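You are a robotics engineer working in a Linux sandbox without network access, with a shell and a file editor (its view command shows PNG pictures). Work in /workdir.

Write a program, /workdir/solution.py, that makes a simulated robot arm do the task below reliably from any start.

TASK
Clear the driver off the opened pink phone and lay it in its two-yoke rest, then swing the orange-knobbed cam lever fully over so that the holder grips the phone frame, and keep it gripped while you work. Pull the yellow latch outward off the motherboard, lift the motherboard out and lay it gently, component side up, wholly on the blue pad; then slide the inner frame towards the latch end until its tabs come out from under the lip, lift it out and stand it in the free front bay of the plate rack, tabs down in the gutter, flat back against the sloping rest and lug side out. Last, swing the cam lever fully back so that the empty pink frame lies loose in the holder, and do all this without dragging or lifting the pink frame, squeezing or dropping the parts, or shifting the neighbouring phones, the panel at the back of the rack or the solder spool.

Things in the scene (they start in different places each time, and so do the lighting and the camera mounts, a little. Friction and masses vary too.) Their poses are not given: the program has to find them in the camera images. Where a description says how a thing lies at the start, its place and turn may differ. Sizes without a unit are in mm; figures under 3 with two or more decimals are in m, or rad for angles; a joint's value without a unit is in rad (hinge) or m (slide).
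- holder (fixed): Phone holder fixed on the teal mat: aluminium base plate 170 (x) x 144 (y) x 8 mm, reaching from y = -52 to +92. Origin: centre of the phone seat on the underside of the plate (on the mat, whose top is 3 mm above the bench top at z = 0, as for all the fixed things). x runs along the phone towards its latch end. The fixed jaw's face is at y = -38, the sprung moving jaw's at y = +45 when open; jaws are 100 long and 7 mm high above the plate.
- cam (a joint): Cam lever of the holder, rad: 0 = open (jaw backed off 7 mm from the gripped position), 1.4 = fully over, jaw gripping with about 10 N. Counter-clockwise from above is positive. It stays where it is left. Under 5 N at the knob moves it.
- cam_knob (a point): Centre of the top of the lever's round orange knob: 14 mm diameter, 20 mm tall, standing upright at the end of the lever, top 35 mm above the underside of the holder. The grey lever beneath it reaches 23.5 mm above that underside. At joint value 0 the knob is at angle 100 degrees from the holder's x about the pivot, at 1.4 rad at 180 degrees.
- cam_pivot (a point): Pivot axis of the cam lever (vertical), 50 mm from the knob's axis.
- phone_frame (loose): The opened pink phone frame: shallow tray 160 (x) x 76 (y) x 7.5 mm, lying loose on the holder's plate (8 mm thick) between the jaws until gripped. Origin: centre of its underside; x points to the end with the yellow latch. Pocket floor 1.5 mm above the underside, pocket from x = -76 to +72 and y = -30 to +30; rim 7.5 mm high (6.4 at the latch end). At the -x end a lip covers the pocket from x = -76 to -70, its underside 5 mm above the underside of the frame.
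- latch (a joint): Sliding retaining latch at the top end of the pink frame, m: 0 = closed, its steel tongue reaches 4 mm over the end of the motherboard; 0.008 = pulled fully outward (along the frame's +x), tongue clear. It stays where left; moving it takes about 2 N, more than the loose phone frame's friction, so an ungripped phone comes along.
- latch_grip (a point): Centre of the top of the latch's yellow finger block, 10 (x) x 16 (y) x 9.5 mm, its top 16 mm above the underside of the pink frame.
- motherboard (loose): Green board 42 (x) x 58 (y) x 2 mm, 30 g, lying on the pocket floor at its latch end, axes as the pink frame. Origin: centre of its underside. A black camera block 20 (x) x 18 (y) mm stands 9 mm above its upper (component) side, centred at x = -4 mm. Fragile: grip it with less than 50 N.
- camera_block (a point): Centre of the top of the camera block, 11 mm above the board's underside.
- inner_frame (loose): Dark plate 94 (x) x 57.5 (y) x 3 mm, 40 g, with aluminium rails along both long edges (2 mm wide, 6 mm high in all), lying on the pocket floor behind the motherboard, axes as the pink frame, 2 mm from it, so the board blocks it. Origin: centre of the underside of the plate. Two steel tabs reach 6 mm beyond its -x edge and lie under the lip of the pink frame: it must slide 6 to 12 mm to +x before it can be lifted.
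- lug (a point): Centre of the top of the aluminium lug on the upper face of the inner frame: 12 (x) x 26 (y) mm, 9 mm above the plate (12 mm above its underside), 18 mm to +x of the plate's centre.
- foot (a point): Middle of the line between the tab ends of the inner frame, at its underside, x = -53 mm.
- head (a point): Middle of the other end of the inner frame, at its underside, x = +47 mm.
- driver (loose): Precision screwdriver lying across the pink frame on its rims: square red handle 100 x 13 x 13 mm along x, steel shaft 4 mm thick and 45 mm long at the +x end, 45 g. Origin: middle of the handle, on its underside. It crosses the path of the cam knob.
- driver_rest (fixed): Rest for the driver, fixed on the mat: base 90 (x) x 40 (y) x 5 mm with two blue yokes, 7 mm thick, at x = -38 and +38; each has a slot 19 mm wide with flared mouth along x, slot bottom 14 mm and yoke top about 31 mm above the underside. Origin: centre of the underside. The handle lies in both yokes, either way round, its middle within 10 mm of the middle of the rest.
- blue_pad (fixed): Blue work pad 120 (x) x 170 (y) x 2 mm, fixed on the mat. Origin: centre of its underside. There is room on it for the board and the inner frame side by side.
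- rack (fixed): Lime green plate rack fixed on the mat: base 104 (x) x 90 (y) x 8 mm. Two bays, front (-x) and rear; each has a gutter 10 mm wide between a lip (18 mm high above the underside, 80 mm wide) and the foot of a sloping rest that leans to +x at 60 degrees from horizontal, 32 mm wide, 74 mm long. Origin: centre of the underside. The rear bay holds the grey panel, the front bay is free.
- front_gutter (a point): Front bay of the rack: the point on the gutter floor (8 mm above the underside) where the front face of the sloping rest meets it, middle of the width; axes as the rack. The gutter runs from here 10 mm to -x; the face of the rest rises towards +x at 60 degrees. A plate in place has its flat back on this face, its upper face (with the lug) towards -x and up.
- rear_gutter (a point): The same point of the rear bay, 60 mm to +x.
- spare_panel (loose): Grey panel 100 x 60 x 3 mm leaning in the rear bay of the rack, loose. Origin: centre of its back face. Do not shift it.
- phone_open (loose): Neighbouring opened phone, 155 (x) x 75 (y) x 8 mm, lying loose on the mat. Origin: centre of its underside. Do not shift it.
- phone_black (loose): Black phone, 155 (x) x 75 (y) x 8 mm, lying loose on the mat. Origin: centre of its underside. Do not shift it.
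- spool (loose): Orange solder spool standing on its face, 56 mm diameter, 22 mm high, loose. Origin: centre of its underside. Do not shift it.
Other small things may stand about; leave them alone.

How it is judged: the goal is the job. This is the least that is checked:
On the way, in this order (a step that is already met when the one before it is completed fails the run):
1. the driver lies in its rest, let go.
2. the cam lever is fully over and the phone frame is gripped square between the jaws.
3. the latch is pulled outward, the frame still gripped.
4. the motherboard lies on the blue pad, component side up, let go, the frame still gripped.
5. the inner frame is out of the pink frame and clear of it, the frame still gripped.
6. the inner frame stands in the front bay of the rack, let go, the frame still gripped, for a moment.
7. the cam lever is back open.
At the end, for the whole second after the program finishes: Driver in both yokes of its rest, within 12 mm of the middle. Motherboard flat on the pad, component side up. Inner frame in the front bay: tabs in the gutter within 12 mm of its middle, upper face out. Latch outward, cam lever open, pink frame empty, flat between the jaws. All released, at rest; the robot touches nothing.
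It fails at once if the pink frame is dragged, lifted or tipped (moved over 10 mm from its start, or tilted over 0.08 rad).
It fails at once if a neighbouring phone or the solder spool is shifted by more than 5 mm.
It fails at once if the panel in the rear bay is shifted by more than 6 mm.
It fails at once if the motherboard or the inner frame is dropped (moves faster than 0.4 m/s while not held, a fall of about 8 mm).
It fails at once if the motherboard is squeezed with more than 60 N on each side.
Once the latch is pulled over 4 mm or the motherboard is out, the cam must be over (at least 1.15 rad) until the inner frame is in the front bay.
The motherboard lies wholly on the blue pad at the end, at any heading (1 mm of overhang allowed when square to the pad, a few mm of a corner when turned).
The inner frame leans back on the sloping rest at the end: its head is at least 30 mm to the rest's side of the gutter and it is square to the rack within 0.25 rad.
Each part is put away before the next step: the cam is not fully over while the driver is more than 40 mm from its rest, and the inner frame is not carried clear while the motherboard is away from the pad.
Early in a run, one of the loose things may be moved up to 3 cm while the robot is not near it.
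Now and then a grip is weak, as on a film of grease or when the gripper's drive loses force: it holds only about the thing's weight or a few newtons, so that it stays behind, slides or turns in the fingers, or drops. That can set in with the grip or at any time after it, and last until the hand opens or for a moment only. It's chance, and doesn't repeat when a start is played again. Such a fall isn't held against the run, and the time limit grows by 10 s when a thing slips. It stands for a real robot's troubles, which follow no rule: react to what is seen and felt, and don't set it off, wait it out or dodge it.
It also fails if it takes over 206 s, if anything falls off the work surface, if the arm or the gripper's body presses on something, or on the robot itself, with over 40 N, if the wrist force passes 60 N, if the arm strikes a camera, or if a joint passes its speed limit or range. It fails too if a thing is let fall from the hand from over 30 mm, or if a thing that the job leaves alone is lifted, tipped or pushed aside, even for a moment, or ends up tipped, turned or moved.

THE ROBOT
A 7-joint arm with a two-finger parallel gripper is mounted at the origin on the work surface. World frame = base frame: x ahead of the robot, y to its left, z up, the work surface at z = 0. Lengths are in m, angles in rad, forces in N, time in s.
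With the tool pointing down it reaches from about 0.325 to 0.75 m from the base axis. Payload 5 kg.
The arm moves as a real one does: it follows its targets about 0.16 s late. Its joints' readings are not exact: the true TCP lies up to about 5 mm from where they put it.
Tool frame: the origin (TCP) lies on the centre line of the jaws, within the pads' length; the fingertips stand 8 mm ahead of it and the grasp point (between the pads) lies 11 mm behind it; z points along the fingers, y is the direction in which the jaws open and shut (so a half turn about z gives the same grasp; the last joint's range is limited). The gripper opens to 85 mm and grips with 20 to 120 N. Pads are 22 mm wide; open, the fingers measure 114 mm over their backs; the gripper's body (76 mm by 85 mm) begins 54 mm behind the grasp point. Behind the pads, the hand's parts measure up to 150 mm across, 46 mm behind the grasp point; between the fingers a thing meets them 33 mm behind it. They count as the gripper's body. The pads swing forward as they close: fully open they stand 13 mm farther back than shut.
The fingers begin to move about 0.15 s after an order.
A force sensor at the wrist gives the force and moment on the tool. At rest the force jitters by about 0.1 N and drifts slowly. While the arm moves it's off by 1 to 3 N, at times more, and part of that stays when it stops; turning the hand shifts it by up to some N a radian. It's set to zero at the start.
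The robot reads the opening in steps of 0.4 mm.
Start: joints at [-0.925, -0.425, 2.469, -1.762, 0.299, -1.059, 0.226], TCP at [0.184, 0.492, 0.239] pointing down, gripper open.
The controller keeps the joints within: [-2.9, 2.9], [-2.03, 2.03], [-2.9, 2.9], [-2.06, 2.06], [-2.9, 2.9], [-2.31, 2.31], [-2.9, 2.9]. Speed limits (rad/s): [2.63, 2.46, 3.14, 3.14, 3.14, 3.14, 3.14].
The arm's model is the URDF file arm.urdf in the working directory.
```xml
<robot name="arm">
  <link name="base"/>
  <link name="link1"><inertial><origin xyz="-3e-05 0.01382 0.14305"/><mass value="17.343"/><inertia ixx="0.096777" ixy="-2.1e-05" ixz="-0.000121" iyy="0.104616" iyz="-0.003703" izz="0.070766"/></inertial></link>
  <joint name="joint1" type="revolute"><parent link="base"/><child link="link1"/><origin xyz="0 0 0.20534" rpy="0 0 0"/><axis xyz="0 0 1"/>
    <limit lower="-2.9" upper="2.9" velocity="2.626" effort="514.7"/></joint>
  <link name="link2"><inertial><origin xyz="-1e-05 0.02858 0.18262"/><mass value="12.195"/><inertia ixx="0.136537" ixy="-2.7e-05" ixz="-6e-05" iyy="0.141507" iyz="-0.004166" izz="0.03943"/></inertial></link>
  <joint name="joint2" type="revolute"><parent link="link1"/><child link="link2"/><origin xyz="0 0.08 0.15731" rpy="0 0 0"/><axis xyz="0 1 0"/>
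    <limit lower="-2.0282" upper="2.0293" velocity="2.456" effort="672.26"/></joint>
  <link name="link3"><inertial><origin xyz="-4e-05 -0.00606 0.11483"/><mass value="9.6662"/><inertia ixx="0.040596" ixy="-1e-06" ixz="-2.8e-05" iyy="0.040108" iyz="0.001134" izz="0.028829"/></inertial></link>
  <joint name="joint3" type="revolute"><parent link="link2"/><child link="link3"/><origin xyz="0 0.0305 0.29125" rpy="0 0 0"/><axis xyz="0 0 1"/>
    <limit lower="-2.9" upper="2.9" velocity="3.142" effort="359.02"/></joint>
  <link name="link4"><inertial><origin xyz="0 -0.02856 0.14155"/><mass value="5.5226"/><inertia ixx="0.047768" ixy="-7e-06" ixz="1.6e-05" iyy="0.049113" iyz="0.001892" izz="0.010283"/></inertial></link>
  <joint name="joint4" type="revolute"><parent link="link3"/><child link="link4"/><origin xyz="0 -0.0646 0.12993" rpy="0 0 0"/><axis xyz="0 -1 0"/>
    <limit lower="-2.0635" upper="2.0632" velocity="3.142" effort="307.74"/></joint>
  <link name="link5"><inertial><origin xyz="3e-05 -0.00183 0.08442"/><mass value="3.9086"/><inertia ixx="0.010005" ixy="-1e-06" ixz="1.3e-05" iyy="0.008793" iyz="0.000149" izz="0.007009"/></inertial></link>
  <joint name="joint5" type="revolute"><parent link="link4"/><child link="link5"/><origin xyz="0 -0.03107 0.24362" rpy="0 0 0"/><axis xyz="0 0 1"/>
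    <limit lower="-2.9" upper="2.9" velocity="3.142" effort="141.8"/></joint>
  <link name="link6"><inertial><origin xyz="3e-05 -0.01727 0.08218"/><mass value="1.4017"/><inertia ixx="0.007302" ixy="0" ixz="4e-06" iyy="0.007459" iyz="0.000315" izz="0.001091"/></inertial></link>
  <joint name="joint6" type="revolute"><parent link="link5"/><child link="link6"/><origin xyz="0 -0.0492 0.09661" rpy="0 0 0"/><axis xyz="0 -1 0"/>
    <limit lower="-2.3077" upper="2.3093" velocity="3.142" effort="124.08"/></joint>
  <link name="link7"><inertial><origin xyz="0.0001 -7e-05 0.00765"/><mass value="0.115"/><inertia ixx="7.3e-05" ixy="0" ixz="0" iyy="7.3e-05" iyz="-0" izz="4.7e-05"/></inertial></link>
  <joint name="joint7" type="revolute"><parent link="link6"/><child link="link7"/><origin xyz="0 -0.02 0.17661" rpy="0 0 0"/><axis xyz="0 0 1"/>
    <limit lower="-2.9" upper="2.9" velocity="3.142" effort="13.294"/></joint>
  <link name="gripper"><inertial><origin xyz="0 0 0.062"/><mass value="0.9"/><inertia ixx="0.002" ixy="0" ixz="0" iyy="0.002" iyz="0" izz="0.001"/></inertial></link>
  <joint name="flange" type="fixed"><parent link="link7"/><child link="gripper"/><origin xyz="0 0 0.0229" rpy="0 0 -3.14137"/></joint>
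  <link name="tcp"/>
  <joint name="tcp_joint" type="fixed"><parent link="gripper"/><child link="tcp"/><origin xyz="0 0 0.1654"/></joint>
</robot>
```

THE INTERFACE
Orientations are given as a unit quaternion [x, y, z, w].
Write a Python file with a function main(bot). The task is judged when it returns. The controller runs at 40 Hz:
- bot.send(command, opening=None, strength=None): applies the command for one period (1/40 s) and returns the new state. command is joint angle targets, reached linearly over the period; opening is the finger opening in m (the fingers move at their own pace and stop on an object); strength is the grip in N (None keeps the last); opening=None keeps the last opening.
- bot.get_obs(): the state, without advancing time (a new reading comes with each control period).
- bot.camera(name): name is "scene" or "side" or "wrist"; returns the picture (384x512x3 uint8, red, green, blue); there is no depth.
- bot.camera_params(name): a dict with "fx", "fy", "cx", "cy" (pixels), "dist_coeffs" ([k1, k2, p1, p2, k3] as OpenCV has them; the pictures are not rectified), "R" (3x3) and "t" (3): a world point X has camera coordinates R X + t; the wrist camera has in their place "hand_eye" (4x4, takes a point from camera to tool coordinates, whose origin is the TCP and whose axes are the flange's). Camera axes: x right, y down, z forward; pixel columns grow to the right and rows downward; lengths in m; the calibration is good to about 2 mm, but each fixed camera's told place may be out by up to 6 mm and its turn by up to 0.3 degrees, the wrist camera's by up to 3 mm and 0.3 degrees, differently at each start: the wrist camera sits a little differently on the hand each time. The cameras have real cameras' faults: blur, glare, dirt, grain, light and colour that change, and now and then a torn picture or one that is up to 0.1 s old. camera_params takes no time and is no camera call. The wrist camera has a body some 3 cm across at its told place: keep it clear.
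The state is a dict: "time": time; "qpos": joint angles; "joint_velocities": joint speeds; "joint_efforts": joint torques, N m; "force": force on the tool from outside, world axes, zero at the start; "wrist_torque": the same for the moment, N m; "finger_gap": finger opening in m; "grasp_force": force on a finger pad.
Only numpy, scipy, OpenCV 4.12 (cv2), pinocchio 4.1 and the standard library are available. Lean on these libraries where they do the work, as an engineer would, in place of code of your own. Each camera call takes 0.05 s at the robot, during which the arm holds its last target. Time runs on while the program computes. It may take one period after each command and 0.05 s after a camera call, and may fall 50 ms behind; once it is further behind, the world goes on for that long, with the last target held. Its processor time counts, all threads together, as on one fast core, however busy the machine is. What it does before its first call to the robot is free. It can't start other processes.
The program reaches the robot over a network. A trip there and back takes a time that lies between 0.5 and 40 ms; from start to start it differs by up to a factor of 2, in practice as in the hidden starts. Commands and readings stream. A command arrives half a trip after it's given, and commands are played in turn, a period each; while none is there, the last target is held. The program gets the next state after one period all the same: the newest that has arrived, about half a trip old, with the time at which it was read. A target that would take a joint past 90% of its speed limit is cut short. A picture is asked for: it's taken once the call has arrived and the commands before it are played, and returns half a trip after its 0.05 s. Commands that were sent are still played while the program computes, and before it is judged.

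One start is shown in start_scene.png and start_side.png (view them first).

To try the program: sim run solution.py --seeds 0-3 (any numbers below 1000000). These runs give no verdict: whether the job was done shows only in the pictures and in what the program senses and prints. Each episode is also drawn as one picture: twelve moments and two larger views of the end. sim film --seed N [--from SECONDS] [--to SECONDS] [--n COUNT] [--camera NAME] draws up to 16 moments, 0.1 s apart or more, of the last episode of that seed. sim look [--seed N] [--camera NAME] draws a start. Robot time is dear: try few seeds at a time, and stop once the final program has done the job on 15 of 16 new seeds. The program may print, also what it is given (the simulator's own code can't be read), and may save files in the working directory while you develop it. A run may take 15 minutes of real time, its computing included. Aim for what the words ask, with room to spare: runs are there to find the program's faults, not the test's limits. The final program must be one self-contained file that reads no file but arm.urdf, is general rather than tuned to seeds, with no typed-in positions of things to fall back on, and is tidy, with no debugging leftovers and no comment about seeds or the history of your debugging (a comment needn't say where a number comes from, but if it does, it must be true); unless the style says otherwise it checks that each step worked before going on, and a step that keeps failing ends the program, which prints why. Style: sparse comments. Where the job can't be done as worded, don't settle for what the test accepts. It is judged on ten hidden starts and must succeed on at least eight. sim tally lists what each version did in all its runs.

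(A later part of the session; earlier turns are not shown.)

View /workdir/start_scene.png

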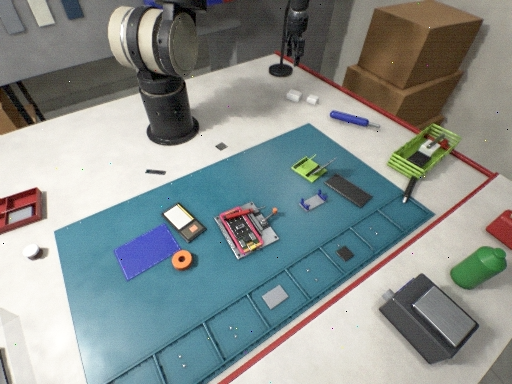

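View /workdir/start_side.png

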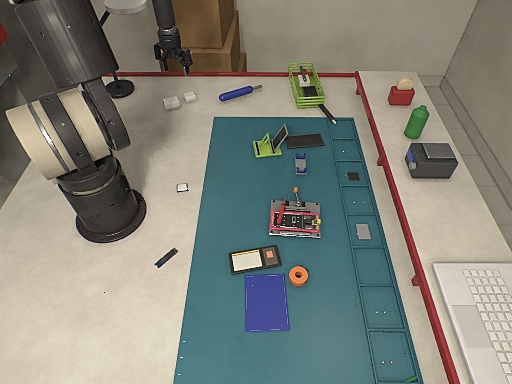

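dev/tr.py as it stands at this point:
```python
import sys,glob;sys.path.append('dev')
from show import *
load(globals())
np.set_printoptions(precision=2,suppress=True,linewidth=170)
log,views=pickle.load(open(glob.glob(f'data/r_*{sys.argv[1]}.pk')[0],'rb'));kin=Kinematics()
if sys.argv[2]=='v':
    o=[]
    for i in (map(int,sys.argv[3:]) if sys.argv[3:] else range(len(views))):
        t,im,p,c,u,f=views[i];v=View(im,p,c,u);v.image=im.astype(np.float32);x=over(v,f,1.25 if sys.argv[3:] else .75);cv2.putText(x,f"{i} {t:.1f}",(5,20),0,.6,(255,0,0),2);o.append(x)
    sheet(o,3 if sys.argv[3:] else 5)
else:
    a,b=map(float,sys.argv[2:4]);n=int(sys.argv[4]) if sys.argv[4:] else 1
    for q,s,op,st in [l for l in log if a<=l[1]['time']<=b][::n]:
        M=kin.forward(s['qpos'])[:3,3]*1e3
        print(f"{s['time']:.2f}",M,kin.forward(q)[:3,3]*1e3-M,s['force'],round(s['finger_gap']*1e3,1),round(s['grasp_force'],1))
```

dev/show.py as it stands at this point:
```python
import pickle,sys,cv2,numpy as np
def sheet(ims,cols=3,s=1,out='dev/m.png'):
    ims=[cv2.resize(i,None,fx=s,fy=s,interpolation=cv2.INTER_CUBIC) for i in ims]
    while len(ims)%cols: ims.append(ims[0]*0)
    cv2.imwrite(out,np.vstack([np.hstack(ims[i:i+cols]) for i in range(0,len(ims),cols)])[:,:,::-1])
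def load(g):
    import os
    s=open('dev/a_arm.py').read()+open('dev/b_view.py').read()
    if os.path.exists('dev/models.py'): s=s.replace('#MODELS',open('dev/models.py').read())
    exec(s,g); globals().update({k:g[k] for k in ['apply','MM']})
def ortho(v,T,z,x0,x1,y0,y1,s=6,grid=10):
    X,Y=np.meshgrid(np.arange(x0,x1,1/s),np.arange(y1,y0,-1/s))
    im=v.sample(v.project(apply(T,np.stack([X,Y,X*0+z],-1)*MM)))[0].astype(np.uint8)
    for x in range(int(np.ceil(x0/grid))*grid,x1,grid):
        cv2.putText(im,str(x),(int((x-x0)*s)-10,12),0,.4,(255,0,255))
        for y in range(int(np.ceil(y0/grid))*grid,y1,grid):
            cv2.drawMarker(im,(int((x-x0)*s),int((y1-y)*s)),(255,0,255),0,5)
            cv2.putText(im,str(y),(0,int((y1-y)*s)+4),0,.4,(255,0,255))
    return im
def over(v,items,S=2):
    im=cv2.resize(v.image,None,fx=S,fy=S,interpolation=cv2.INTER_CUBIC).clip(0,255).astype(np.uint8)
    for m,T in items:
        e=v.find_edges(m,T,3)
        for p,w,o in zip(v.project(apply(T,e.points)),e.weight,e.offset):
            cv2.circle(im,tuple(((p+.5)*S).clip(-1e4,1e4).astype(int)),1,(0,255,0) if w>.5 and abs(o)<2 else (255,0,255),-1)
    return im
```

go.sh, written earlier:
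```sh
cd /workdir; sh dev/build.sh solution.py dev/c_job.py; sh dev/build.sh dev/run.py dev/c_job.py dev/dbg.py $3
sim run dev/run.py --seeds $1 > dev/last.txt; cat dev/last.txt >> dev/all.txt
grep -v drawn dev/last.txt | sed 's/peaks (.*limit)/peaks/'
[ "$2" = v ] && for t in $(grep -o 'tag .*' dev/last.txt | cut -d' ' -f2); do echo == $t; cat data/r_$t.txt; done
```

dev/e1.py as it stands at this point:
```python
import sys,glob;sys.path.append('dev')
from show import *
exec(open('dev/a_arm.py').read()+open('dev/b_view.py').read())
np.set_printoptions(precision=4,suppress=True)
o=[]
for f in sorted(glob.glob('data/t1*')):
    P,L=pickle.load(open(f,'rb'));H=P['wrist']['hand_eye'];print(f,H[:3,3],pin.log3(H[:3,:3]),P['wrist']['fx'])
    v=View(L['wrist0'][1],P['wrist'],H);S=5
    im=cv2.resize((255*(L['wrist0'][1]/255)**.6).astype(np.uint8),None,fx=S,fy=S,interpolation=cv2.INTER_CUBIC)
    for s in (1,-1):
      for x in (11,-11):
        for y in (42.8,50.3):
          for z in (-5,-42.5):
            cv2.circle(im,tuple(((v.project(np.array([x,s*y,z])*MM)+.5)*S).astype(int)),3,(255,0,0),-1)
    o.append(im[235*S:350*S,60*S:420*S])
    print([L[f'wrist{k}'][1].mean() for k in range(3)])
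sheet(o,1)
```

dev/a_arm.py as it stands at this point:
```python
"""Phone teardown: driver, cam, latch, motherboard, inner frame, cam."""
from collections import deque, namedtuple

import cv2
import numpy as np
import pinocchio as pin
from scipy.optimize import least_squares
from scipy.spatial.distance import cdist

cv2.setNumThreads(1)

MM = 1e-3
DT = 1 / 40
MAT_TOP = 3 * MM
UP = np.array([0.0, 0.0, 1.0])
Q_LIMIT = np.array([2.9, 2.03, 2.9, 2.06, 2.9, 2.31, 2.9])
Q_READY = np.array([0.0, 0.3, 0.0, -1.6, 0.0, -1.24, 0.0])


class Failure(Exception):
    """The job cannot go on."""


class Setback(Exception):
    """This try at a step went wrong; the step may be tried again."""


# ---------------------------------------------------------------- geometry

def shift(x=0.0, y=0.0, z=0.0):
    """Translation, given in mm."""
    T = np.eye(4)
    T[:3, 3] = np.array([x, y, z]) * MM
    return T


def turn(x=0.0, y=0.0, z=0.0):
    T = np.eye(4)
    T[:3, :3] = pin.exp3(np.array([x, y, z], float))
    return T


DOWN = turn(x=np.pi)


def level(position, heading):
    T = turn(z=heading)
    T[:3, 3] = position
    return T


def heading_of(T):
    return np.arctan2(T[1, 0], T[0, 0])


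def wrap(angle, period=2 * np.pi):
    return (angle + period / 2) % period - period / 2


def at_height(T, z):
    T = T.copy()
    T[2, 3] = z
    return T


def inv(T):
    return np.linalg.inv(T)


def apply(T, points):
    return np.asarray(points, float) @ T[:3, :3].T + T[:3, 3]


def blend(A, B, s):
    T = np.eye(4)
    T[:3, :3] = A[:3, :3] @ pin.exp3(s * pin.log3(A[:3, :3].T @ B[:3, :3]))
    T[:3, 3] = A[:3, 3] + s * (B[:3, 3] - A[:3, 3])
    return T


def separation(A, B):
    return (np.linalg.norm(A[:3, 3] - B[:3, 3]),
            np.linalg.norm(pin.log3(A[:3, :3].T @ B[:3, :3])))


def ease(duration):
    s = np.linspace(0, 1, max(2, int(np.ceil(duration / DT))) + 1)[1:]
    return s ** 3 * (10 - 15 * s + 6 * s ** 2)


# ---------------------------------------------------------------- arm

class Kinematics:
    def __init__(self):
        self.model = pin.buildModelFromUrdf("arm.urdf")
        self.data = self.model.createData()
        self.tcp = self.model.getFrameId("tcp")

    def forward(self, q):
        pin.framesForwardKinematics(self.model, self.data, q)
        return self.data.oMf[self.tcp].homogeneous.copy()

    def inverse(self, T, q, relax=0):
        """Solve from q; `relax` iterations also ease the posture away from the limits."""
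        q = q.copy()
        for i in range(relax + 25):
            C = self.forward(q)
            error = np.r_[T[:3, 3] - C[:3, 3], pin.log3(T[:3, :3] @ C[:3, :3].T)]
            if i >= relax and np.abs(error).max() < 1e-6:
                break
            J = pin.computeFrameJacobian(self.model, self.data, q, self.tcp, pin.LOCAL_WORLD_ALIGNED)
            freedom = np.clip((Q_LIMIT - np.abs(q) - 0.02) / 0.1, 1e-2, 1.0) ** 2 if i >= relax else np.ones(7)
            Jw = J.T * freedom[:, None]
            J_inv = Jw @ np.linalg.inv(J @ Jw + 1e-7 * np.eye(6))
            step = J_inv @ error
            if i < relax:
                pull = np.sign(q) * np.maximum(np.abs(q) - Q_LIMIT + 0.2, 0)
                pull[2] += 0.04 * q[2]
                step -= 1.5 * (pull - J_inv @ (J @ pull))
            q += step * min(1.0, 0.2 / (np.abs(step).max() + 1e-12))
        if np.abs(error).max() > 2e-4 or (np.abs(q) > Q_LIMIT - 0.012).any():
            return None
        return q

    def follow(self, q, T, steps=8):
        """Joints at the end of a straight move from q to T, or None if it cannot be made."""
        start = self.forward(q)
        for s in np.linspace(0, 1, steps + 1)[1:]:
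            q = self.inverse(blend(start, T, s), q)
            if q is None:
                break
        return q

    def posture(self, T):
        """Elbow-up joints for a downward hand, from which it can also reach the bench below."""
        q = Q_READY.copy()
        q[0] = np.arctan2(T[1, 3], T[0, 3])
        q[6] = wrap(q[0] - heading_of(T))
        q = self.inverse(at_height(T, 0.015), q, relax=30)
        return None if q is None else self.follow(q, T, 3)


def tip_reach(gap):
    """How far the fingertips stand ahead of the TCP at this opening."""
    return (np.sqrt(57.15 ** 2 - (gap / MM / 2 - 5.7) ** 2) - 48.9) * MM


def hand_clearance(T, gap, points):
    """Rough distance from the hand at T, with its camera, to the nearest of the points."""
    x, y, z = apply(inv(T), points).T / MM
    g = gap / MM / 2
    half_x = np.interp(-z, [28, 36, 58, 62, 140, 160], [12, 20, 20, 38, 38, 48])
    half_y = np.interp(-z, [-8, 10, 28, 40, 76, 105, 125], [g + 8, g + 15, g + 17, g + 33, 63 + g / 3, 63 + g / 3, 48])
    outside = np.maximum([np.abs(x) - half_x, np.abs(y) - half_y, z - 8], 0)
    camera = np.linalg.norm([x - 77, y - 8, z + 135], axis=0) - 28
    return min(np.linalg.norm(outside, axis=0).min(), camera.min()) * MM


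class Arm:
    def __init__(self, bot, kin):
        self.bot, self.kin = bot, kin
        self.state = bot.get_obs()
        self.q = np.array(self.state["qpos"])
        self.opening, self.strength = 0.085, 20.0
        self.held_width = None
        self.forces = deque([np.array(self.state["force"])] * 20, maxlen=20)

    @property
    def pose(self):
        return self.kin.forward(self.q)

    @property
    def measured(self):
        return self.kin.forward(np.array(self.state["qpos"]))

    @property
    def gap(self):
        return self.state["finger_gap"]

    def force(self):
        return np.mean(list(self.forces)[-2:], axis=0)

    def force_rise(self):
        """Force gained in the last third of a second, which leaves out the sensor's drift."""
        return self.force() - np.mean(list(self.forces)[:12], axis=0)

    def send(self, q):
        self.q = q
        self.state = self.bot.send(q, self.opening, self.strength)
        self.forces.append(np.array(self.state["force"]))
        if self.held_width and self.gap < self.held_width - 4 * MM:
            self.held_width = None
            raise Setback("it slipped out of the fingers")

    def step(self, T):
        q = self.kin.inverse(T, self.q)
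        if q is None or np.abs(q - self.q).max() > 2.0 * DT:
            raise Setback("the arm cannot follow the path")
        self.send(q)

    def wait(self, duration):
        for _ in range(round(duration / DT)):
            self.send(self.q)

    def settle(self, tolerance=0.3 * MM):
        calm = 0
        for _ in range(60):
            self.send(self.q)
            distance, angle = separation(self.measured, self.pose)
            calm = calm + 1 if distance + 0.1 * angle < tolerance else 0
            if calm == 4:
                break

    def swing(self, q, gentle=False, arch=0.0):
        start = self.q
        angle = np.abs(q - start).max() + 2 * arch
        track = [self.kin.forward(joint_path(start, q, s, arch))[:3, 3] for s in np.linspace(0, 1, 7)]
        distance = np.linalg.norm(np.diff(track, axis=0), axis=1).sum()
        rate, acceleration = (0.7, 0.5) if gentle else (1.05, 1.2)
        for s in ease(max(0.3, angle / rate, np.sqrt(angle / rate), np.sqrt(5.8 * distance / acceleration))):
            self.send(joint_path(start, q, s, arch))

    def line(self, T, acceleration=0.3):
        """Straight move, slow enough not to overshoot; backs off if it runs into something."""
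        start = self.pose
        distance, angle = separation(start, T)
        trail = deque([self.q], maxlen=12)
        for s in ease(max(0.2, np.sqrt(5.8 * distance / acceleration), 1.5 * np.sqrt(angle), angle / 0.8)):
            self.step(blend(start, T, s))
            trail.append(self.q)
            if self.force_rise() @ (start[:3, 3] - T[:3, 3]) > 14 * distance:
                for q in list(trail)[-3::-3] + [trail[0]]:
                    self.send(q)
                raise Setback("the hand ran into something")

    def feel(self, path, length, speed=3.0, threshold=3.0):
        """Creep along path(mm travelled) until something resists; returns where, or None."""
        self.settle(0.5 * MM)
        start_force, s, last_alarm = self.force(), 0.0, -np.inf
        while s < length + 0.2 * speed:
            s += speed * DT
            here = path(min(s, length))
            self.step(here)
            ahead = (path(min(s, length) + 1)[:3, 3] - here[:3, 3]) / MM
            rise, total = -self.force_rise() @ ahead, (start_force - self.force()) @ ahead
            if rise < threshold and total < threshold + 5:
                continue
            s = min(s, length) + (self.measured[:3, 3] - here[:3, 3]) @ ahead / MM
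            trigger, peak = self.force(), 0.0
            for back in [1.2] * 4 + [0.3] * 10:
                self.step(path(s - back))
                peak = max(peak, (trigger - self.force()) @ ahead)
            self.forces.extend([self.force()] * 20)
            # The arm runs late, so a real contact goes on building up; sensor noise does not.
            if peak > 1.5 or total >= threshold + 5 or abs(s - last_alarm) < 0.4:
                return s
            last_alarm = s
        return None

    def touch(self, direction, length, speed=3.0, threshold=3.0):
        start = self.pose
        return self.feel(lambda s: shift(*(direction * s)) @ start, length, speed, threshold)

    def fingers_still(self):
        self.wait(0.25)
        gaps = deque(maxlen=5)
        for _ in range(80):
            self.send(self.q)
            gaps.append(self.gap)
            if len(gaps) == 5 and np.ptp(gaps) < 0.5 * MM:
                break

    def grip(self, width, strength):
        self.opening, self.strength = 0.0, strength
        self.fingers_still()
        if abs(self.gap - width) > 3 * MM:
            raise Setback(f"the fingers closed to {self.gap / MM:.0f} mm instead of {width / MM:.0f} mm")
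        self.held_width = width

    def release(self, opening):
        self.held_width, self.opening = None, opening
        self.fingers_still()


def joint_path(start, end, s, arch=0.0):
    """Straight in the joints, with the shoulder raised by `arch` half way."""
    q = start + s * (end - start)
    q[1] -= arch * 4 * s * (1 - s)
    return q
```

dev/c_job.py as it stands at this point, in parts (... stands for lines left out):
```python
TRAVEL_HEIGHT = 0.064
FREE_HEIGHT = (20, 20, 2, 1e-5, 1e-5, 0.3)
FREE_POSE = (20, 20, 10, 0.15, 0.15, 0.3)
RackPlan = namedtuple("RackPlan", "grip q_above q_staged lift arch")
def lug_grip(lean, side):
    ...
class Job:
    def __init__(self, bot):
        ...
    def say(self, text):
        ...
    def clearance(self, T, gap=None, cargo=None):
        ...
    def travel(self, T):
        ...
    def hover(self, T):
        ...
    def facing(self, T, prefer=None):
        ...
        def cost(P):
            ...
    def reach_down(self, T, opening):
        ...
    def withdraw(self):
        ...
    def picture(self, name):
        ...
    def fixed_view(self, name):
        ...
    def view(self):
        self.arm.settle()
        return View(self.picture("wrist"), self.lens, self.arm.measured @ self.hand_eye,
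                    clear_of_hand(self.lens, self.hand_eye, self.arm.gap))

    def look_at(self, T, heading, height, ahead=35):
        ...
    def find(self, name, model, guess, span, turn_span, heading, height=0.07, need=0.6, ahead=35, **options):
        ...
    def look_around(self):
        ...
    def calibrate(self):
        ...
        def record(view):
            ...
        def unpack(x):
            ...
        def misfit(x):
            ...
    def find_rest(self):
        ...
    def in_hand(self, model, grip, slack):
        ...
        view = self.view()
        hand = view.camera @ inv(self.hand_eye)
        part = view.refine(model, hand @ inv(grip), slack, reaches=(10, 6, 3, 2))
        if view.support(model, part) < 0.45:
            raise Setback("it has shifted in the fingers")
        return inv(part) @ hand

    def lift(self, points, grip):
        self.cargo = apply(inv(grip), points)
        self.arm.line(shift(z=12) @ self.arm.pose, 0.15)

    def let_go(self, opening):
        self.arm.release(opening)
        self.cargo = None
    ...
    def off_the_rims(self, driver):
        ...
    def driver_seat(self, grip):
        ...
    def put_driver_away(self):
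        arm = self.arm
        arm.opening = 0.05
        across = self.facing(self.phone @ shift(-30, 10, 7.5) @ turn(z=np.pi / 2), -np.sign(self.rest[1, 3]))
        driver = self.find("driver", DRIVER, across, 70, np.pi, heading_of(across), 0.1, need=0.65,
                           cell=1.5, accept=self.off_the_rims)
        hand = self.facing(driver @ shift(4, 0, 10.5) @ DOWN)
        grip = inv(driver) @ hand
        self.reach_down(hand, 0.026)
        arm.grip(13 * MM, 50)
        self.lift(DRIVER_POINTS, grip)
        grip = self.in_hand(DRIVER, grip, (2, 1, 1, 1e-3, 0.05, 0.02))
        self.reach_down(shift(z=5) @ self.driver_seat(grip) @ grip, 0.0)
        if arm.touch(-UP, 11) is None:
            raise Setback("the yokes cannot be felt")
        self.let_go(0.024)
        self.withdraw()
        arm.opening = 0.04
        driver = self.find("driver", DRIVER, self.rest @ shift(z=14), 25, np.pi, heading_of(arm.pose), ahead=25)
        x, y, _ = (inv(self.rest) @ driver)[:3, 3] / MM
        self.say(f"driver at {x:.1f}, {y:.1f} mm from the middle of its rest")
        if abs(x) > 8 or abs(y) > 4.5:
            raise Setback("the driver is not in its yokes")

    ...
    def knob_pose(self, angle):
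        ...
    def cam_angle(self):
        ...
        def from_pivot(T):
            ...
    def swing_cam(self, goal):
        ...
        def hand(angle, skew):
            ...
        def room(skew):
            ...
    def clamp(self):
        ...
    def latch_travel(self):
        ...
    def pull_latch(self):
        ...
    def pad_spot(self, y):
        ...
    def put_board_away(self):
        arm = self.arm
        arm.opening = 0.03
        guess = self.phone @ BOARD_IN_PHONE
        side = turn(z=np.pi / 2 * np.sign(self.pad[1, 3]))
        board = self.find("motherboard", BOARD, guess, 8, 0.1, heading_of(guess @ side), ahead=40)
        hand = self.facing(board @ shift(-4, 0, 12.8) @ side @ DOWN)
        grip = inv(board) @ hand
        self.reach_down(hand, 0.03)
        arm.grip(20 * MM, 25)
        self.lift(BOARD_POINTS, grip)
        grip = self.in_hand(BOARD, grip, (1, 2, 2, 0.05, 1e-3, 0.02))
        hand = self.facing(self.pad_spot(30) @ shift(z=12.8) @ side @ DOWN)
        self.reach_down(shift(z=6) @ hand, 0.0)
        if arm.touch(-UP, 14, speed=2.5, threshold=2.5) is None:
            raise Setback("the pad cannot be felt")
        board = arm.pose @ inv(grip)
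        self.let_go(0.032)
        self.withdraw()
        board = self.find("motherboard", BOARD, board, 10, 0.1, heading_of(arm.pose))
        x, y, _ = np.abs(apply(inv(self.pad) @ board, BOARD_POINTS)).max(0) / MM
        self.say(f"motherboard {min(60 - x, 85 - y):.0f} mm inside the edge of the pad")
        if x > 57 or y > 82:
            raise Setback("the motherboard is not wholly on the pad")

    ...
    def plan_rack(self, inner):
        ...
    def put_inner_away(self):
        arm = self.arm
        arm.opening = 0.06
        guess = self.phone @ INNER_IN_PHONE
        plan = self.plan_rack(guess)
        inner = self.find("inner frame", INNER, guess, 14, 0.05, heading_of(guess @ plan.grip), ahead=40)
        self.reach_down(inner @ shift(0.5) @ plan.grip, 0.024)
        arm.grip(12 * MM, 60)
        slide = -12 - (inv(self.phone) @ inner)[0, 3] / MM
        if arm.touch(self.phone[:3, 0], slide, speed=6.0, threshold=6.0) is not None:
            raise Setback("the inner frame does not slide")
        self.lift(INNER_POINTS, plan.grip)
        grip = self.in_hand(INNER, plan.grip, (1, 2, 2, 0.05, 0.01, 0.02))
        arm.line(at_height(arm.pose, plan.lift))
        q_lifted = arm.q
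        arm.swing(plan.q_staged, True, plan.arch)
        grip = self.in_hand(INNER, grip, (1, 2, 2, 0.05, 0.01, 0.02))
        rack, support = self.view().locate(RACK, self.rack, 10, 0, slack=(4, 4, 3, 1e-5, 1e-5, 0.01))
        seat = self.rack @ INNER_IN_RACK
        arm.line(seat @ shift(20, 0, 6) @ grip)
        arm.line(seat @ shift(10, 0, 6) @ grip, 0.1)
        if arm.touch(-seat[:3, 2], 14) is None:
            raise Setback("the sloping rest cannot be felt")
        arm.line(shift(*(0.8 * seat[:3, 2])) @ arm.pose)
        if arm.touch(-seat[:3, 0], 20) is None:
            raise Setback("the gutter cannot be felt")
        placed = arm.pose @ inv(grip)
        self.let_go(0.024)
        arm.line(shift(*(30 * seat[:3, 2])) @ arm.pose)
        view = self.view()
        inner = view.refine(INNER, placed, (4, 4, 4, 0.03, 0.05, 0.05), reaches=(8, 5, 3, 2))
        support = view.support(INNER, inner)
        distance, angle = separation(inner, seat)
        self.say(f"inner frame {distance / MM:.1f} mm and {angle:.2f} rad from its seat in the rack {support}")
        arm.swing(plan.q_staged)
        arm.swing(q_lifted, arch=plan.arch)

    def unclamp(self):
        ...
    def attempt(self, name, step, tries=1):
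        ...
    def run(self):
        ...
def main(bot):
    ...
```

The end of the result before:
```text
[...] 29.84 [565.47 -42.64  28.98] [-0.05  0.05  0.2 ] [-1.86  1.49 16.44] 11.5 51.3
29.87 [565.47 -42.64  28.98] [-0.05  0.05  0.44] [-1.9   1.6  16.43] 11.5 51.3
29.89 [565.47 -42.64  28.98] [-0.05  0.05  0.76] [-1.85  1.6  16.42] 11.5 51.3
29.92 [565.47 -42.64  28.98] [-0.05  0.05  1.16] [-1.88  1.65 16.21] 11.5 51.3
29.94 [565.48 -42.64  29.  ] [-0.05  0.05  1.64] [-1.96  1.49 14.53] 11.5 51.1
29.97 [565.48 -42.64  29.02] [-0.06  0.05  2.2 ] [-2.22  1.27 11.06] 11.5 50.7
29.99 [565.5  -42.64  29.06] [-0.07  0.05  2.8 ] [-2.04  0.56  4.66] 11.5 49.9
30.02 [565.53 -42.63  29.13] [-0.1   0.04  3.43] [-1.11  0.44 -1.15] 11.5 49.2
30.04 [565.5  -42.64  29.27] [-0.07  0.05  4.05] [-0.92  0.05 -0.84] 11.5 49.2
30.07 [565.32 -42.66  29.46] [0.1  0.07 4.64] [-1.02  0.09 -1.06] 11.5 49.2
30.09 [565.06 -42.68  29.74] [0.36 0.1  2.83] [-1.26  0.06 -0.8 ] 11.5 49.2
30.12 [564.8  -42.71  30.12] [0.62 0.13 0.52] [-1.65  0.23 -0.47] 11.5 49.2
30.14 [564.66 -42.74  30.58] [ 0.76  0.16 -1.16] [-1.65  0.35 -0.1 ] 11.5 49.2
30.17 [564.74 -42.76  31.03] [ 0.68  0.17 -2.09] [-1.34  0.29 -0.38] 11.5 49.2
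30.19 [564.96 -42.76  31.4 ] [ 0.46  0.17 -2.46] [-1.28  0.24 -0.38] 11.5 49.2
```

```bash
cd /workdir; python3 - <<'E'
s=open('dev/a_arm.py').read()
a=s.index("    def settle(");b=s.index("    def swing(")
s=s[:a]+'''    def settle(self, tolerance=0.6 * MM):
        """Wait until the hand stands still near its target."""
        goal, recent = self.pose, deque(maxlen=5)
        for _ in range(50):
            self.send(self.q)
            recent.append(self.measured)
            drift, error = (np.dot(separation(recent[-1], T), (1, 0.1)) for T in (recent[0], goal))
            if len(recent) == 5 and drift < 0.25 * MM and error < tolerance:
                break

'''+s[b:]
s=s.replace('''            if self.force_rise() @ (start[:3, 3] - T[:3, 3]) > 14 * distance:''','''            against = start[:3, 3] - T[:3, 3]
            if min(self.force_rise() @ against, (self.force() - self.free_force) @ against) > 14 * distance:''')
s=s.replace('''maxlen=20)
''','''maxlen=20)
        self.free_force = self.force()
''')
s=s.replace('''            self.send(joint_path(start, q, s, arch))
''','''            self.send(joint_path(start, q, s, arch))
        self.free_force = self.force()
''')
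a=s.index("    def grip(");b=s.index("    def release(")
s=s[:a]+'''    def grip(self, width):
        """Close lightly, rising a hair because the pads swing forward as they bite."""
        self.opening, self.strength = 0.0, 20.0
        self.step(self.pose @ shift(z=-0.3))
        self.fingers_still()
        if abs(self.gap - width) > 3 * MM:
            raise Setback(f"the fingers closed to {self.gap / MM:.0f} mm instead of {width / MM:.0f} mm")
        self.held_width = width

'''+s[b:]
open('dev/a_arm.py','w').write(s)
s=open('dev/c_job.py').read()
import re
s=re.sub(r'arm.grip\((\d+) \* MM, \d+\)',r'arm.grip(\1 * MM)',s)
s=s.replace('''def lift(self, points, grip):
''','''def lift(self, points, grip, strength):
        self.arm.strength = strength
''').replace('DRIVER_POINTS, grip)','DRIVER_POINTS, grip, 50)').replace('BOARD_POINTS, grip)','BOARD_POINTS, grip, 30)').replace('INNER_POINTS, plan.grip)','INNER_POINTS, plan.grip, 45)')
s=s.replace('''        self.arm.settle()
        return View''','''        self.arm.settle(3 * MM)
        return View''')
s=s.replace('''        if arm.touch(self.phone[:3, 0], slide, speed=6.0, threshold=6.0) is not None:
            raise Setback("the inner frame does not slide")
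''','''        arm.line(shift(*(slide * self.phone[:3, 0])) @ arm.pose, 0.03)
        arm.settle()
''')
open('dev/c_job.py','w').write(s)
E
sh dev/go.sh 0 v
```

```text
seed 0: ran (56.08 s, 1.02 s of it while the program computed)
  peaks: {'wrist_N': 15.36, 'joint_speed': 0.62}
  printed:
      36.9 s  driver at -0.2, -0.1 mm from the middle of its rest
      54.6 s  clamping: the cam knob cannot be made out
      54.6 s  giving up: clamping failed 1 times
    tag 60_-7_68933
1 run
== 60_-7_68933
   6.2  v 3 locate RACK [ 4.17 10.63  0.   -0.    0.   12.45] 0.86
   6.3  v 3 locate PAD [   3.09    2.86    0.     -0.      0.   -176.76] 1.0
   8.1  v 4 locate FULL_PHONE [20.3  -7.91 -0.    0.   -0.   -9.3 ] 0.82
   8.4  v 5 locate FULL_PHONE [-0.44 -0.05 -3.32 -0.02 -0.29 -0.  ] 0.86
   8.4  v 5 locate HOLDER [-0.46 -0.51  3.6   0.    0.   -0.59] 0.89
  10.7  v 6 locate FULL_PHONE [ 2.12  3.75 -3.54  0.05 -0.14 -0.1 ] 0.84
  10.8  v 6 locate HOLDER [-0.78 -1.71  3.09  0.   -0.   -0.51] 0.84
  12.7  v 7 locate FULL_PHONE [-0.33 -0.07 -1.2   0.06 -0.08 -0.03] 0.84
  12.7  v 7 locate HOLDER [-0.41 -0.73  1.3   0.    0.   -0.54] 0.86
  14.7  v 8 locate FULL_PHONE [ 2.69 -2.91 -1.54 -0.05 -0.27  0.02] 0.87
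  14.8  v 8 locate HOLDER [-1.06 -0.14  1.56 -0.    0.   -0.61] 0.78
  20.0    feel 9.06 of 18 peak 18.2
  20.8 cal [ 2.93 -0.91 -1.03 -0.34 -0.04  0.21] 347.6 [602.3  -70.13   2.99   0.09  -0.2  -10.13] rack [525.17 312.63   3.    -0.     0.    12.45]
  23.2  v 9 locate REST [  4.64   3.67   1.51   0.     0.   -89.33] 0.83
  25.1  v 10 locate DRIVER [ 2.67 12.02 -0.   -0.   -0.   -2.09] 0.82
  27.3    grip 12.3 24.9 [-0.37  1.71  8.19] 9.2
  28.6  v 11 in_hand [ 1.3  -0.14 -0.25 -0.    0.61  0.08] 0.61
  34.9    feel 6.3 of 11 peak 10.7
  37.1  v 12 locate DRIVER [  -0.18   -0.15    0.      0.      0.   -179.97] 0.9
  37.1 driver at -0.2, -0.1 mm from the middle of its rest
  48.9    feel None of 6.0 peak 7.8
  54.8 clamping: the cam knob cannot be made out
  54.8 giving up: clamping failed 1 times
```

```bash
cd /workdir; python3 dev/tr.py 68933 v; python3 dev/tr.py 68933 43.5 49.5 4
```

View /workdir/dev/m.png

```text
43.51 [621.11  57.92  36.84] [-2.83 -0.76  0.37] [  3.25 -18.06  -1.18] 15.1 1.2
43.61 [619.34  57.66  37.01] [-3.76 -1.01  0.19] [  3.8  -17.02  -2.52] 15.1 1.2
43.71 [617.06  57.26  37.1 ] [-4.64 -1.41  0.09] [  4.52 -16.99  -2.58] 15.1 1.3
43.81 [614.18  56.63  37.09] [-5.33 -1.96  0.08] [  4.83 -16.74  -1.79] 15.1 1.3
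43.91 [610.89  55.69  37.11] [-5.86 -2.62  0.05] [  5.69 -17.04  -2.04] 15.1 1.2
44.01 [607.31  54.39  37.19] [-6.22 -3.39 -0.05] [  5.74 -16.21  -1.9 ] 15.1 1.3
44.11 [603.54  52.68  37.3 ] [-6.36 -4.21 -0.17] [  6.87 -15.46  -2.  ] 15.1 1.3
44.21 [599.7   50.52  37.41] [-6.24 -4.98 -0.3 ] [  7.93 -14.51  -2.44] 15.1 1.3
44.31 [595.94  47.91  37.51] [-5.88 -5.63 -0.41] [  7.71 -12.55  -2.36] 15.1 1.4
44.41 [592.38  44.93  37.58] [-5.32 -6.09 -0.5 ] [  6.64 -11.16  -4.02] 15.1 1.4
44.51 [589.14  41.65  37.61] [-4.6  -6.3  -0.55] [ 8.06 -9.63 -3.15] 15.1 1.4
44.61 [586.29  38.22  37.63] [-3.8  -6.26 -0.58] [  7.53 -10.43  -2.48] 15.1 1.5
44.71 [583.9   34.78  37.63] [-3.   -5.96 -0.59] [ 7.04 -8.75 -3.09] 15.1 1.5
44.81 [581.95  31.47  37.62] [-2.23 -5.42 -0.59] [ 6.21 -6.8  -2.39] 15.1 1.6
44.91 [580.44  28.45  37.6 ] [-1.56 -4.71 -0.57] [ 5.99 -5.34 -1.24] 15.1 1.7
45.01 [579.33  25.83  37.57] [-1.02 -3.89 -0.54] [ 5.51 -5.81  0.36] 15.1 1.8
45.11 [578.54  23.69  37.54] [-0.59 -3.04 -0.52] [ 3.93 -5.44  0.46] 15.1 1.9
45.21 [578.08  22.05  37.53] [-0.34 -2.19 -0.51] [ 4.68 -5.16  0.91] 15.1 1.9
45.31 [577.75  20.93  37.5 ] [-0.1  -1.46 -0.48] [ 4.45 -4.01  1.  ] 15.1 1.9
45.41 [577.58  20.3   37.47] [ 0.05 -0.94 -0.45] [ 4.58 -4.52  1.72] 15.1 1.9
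45.51 [577.51  20.04  37.45] [ 0.11 -0.69 -0.43] [ 4.66 -4.78  1.91] 15.1 1.9
45.61 [577.59  19.91  37.45] [ 0.03 -0.55 -0.43] [ 4.51 -4.7   0.95] 15.1 1.9
45.71 [577.62  19.86  37.46] [ 0.   -0.51 -0.44] [ 4.39 -4.37  0.89] 15.1 1.9
45.81 [577.62  19.86  37.46] [-0.   -0.5  -0.44] [ 4.36 -4.35  0.85] 15.1 1.9
45.91 [577.63  19.85  37.46] [-0.   -0.5  -0.44] [ 4.47 -4.42  0.81] 15.1 1.9
46.01 [577.63  19.85  37.46] [-0.   -0.5  -0.44] [ 4.33 -4.2   0.85] 15.1 1.9
46.11 [577.63  19.85  37.46] [-0.   -0.5  -0.44] [ 4.33 -4.29  0.78] 15.1 1.9
46.21 [577.63  19.85  37.46] [-0.   -0.5  -0.44] [ 4.38 -4.22  0.85] 15.1 1.9
46.31 [577.63  19.85  37.46] [-0.   -0.5  -0.44] [ 4.37 -4.27  0.75] 15.1 1.9
46.41 [577.63  19.85  37.46] [-0.   -0.5  -0.44] [ 4.3  -4.26  0.79] 15.1 1.9
46.51 [577.63  19.85  37.46] [-0.   -0.5  -0.44] [ 4.31 -4.29  0.77] 15.1 1.9
46.61 [577.63  19.85  37.46] [-0.   -0.5  -0.44] [ 4.34 -4.32  0.71] 15.1 1.9
46.71 [577.63  19.85  37.46] [-0.   -0.5  -0.44] [ 4.3  -4.23  0.97] 15.1 1.9
46.81 [577.6   19.84  37.44] [-0.04 -0.78 -0.43] [ 4.75 -4.37  1.08] 15.1 1.9
46.91 [577.59  19.73  37.36] [-0.1  -0.96 -0.35] [ 5.1  -4.28  2.06] 15.1 1.9
47.01 [577.61  19.37  37.23] [-0.19 -0.89 -0.22] [ 5.27 -4.47  2.06] 15.1 1.9
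47.11 [577.53  18.79  37.07] [-0.17 -0.61 -0.05] [ 5.74 -4.55  2.81] 15.1 1.9
47.21 [577.44  18.3   36.92] [-0.14 -0.41  0.09] [ 6.35 -4.55  2.7 ] 15.1 1.8
47.31 [577.37  17.98  36.92] [-0.13 -0.39  0.09] [ 6.69 -4.63  3.13] 15.1 1.8
47.41 [577.32  17.74  36.99] [-0.14 -0.44  0.03] [ 6.96 -4.84  1.87] 15.1 1.8
47.51 [577.27  17.47  37.02] [-0.14 -0.47 -0.01] [ 7.24 -5.31  0.94] 15.1 1.8
47.61 [577.2   17.18  37.02] [-0.13 -0.47 -0.  ] [ 7.06 -5.02  0.71] 15.1 1.8
47.71 [577.14  16.88  37.01] [-0.12 -0.47  0.01] [ 7.02 -4.93  1.38] 15.1 1.8
47.81 [577.07  16.58  37.01] [-0.11 -0.47  0.01] [ 7.47 -5.17  1.33] 15.1 1.8
47.91 [577.02  16.29  37.01] [-0.1  -0.47 -0.  ] [ 7.95 -4.42  1.1 ] 15.1 1.8
48.01 [576.97  16.    37.02] [-0.1  -0.47 -0.01] [ 7.61 -4.55  1.18] 15.1 1.8
48.11 [576.91  15.7   37.02] [-0.09 -0.47 -0.  ] [ 7.49 -4.77  0.79] 15.1 1.8
48.21 [576.86  15.41  37.01] [-0.08 -0.48 -0.  ] [ 7.38 -4.75  1.36] 15.1 1.8
48.31 [576.86  15.21  37.01] [-0.12 -0.57 -0.  ] [ 7.44 -3.23  1.74] 15.1 2.6
48.41 [576.89  15.14  37.02] [-0.19 -0.8  -0.01] [ 8.08 -1.59  1.6 ] 15.1 3.2
48.51 [576.92  15.06  37.03] [-0.26 -1.02 -0.02] [ 8.02 -0.71  1.99] 15.1 3.8
48.61 [576.96  14.99  37.03] [-0.33 -1.25 -0.02] [8.28 0.5  1.85] 15.1 4.5
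48.71 [576.99  14.92  37.03] [-0.4  -1.47 -0.02] [8.63 2.23 1.96] 15.1 5.1
48.81 [577.03  14.85  37.04] [-0.44 -1.4  -0.03] [8.67 3.68 1.76] 15.1 5.7
48.91 [577.04  14.81  37.06] [-0.46 -1.36 -0.05] [8.78 4.41 1.69] 15.1 6.1
49.01 [577.05  14.8   37.05] [-0.46 -1.36 -0.05] [8.88 4.61 1.83] 15.1 6.1
49.11 [577.05  14.45  37.06] [-0.46 -1.01 -0.05] [ 7.23 -7.9   0.18] 19.9 0.0
49.21 [576.96  13.84  37.02] [-0.37 -0.4  -0.01] [ 6.75 -7.39  0.24] 23.9 0.0
49.31 [576.92  13.43  37.02] [-0.33  0.02  0.  ] [ 7.04 -7.59  0.33] 23.9 0.0
49.41 [576.73  13.23  37.03] [-0.15  0.21  2.  ] [ 7.15 -7.91 -0.04] 23.9 0.0
```

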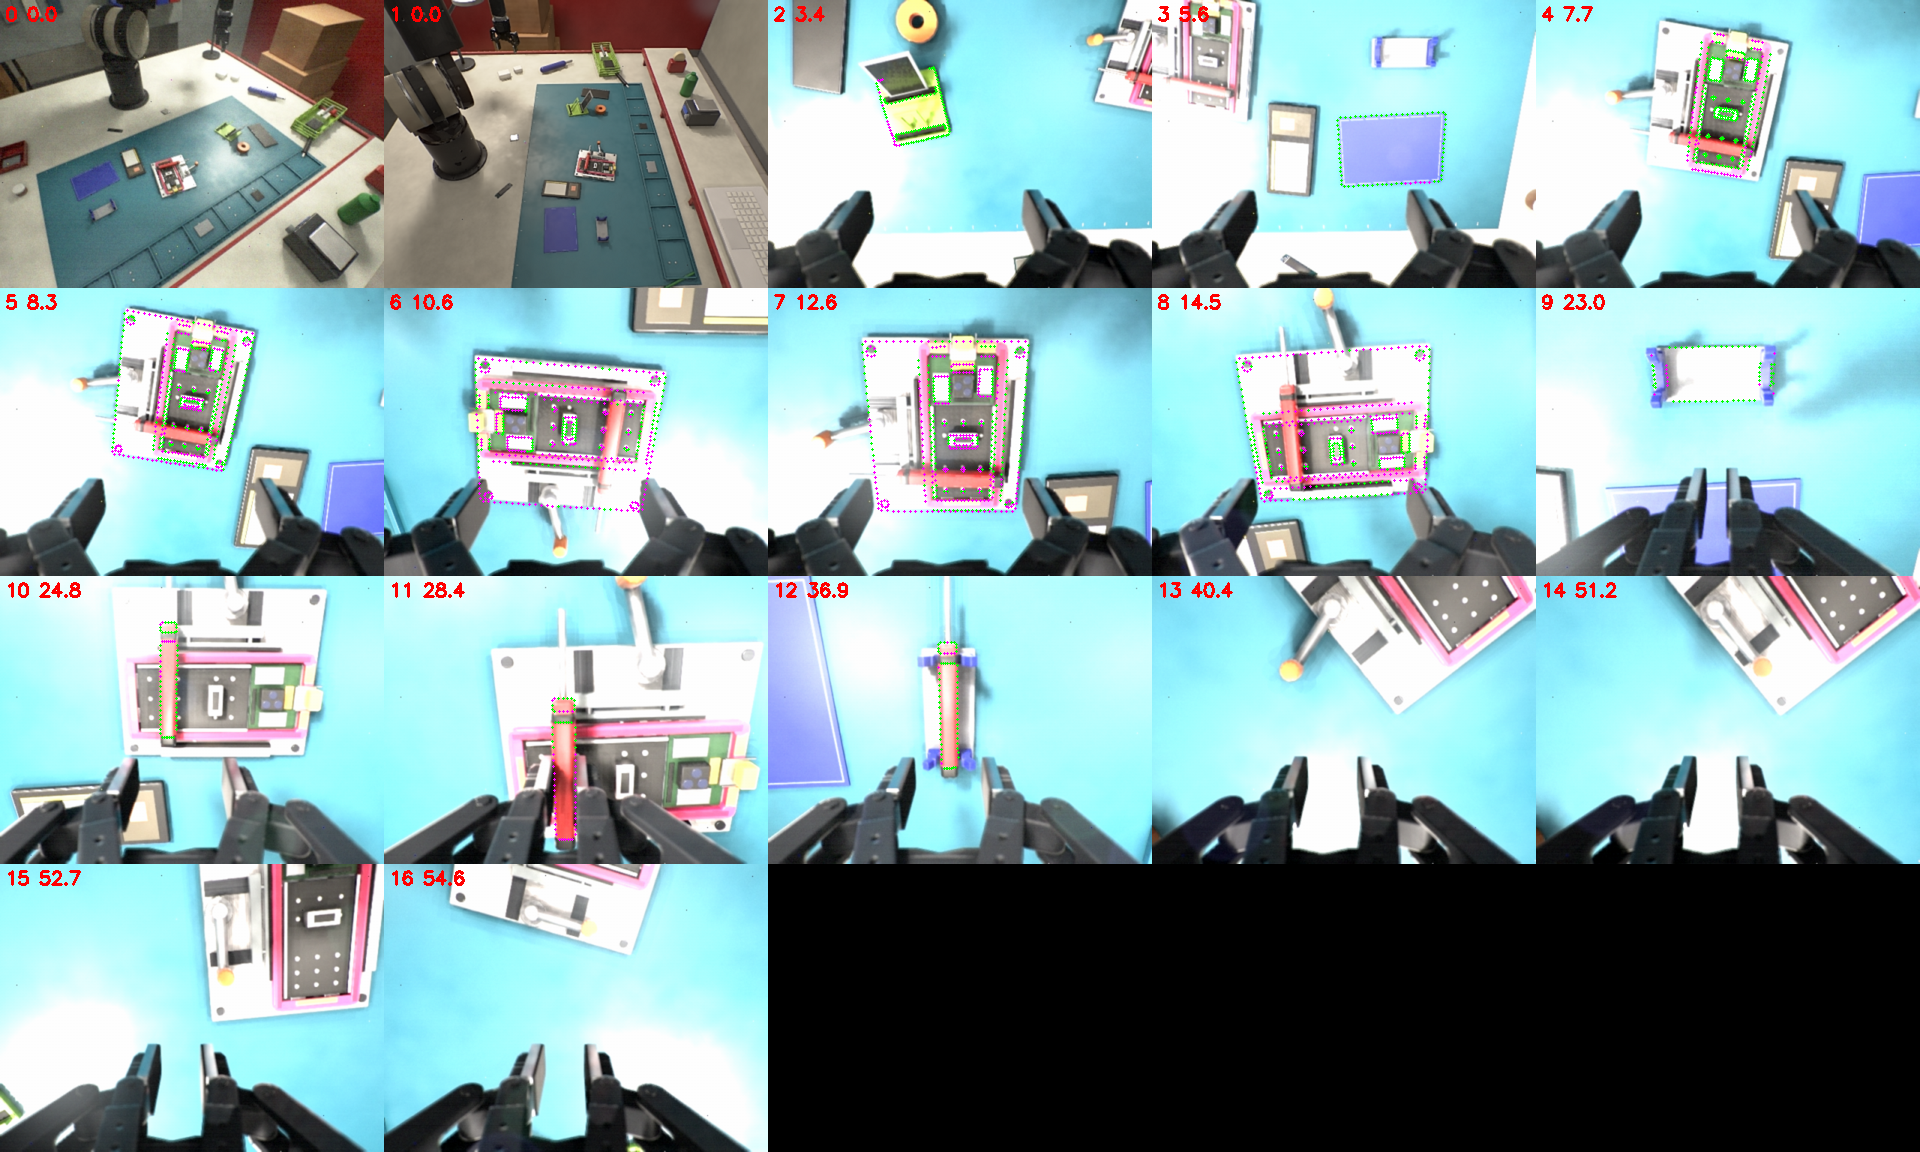

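```bash
cd /workdir; cat > dev/e5.py <<'E'
import sys,glob;sys.path.append('dev')
from show import *
load(globals())
np.set_printoptions(precision=1,suppress=True,linewidth=170)
log,views=pickle.load(open(glob.glob(f'data/r_*68933.pk')[0],'rb'))
H=nudge([602.3,-70.13,2.99,*np.radians([.09,-.2,-10.13])]);o=[]
for i,a in((13,0),(14,1.4),(15,1.4)):
    t,im,p,c,u,f=views[i];v=View(im,p,c,u);K=H@CAM_PIVOT@turn(z=CAM_ZERO+a-np.pi)@shift(-50)
    e=v.find_edges(KNOB,K,5);print(v.contrast,e.offset,e.weight);o.append(ortho(v,K,35,-20,60,-20,20,8))
sheet(o,2)
ims=[views[i][1] for i in(0,1,2,14)]+[pickle.load(open(f,'rb'))[1]['holder1'][1] for f in glob.glob('data/t*')]
for im in ims:
    g=View(im,p,c).image;d=g[:,2:]-g[:,:-2];print(np.median(im),[np.median(abs(d@t)).round(2) for t in(BRIGHT,RED,ORANGE)])
E
python3 dev/e5.py
```

View /workdir/dev/m.png

```text
12.16 [-2.6 -2.7 -2.7 -2.9 -3.  -4.  -4.5 -5.  -4.9 -4.5 -4.  -3.5 -2.4 -1.2  0.   1.3  3.   4.4  4.   3.9  3.5  3.5  0.6 -1.4] [1. 1. 1. 1. 1. 1. 1. 1. 1. 1. 1. 1. 1. 1. 1. 1. 1. 1. 1. 1. 1. 1. 1. 1.]
12.16 [-0.6 -2.2 -2.9 -3.  -3.2 -3.1 -3.9 -5.5 -5.5 -5.5 -5.5 -5.5 -5.5 -5.5 -5.1 -4.4 -2.8 -1.6 -0.   1.4  1.7  1.   0.3 -1. ] [1. 1. 1. 1. 1. 1. 1. 1. 1. 1. 1. 1. 1. 1. 1. 1. 1. 1. 1. 1. 1. 1. 1. 1.]
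12.32 [-1.  -1.5 -0.  -0.6 -3.5 -3.5 -3.3 -2.8 -4.  -4.3 -4.5 -4.9 -4.9 -4.5 -4.  -3.6 -3.  -2.2 -1.3 -0.3  0.5 -0.  -0.1 -1.3] [1. 1. 1. 1. 1. 1. 1. 1. 1. 1. 1. 1. 1. 1. 1. 1. 1. 1. 1. 1. 1. 1. 1. 1.]
120.0 [np.float64(2.05), np.float64(1.17), np.float64(1.36)]
109.0 [np.float64(1.02), np.float64(0.32), np.float64(0.44)]
238.0 [np.float64(0.58), np.float64(0.45), np.float64(0.61)]
228.0 [np.float64(0.62), np.float64(0.62), np.float64(0.78)]
81.0 [np.float64(1.53), np.float64(0.67), np.float64(0.76)]
134.0 [np.float64(0.86), np.float64(0.4), np.float64(0.5)]
132.0 [np.float64(0.77), np.float64(0.45), np.float64(0.55)]
204.0 [np.float64(1.15), np.float64(0.88), np.float64(1.06)]
118.0 [np.float64(1.2), np.float64(0.54), np.float64(0.62)]
137.0 [np.float64(0.84), np.float64(0.44), np.float64(0.5)]
```

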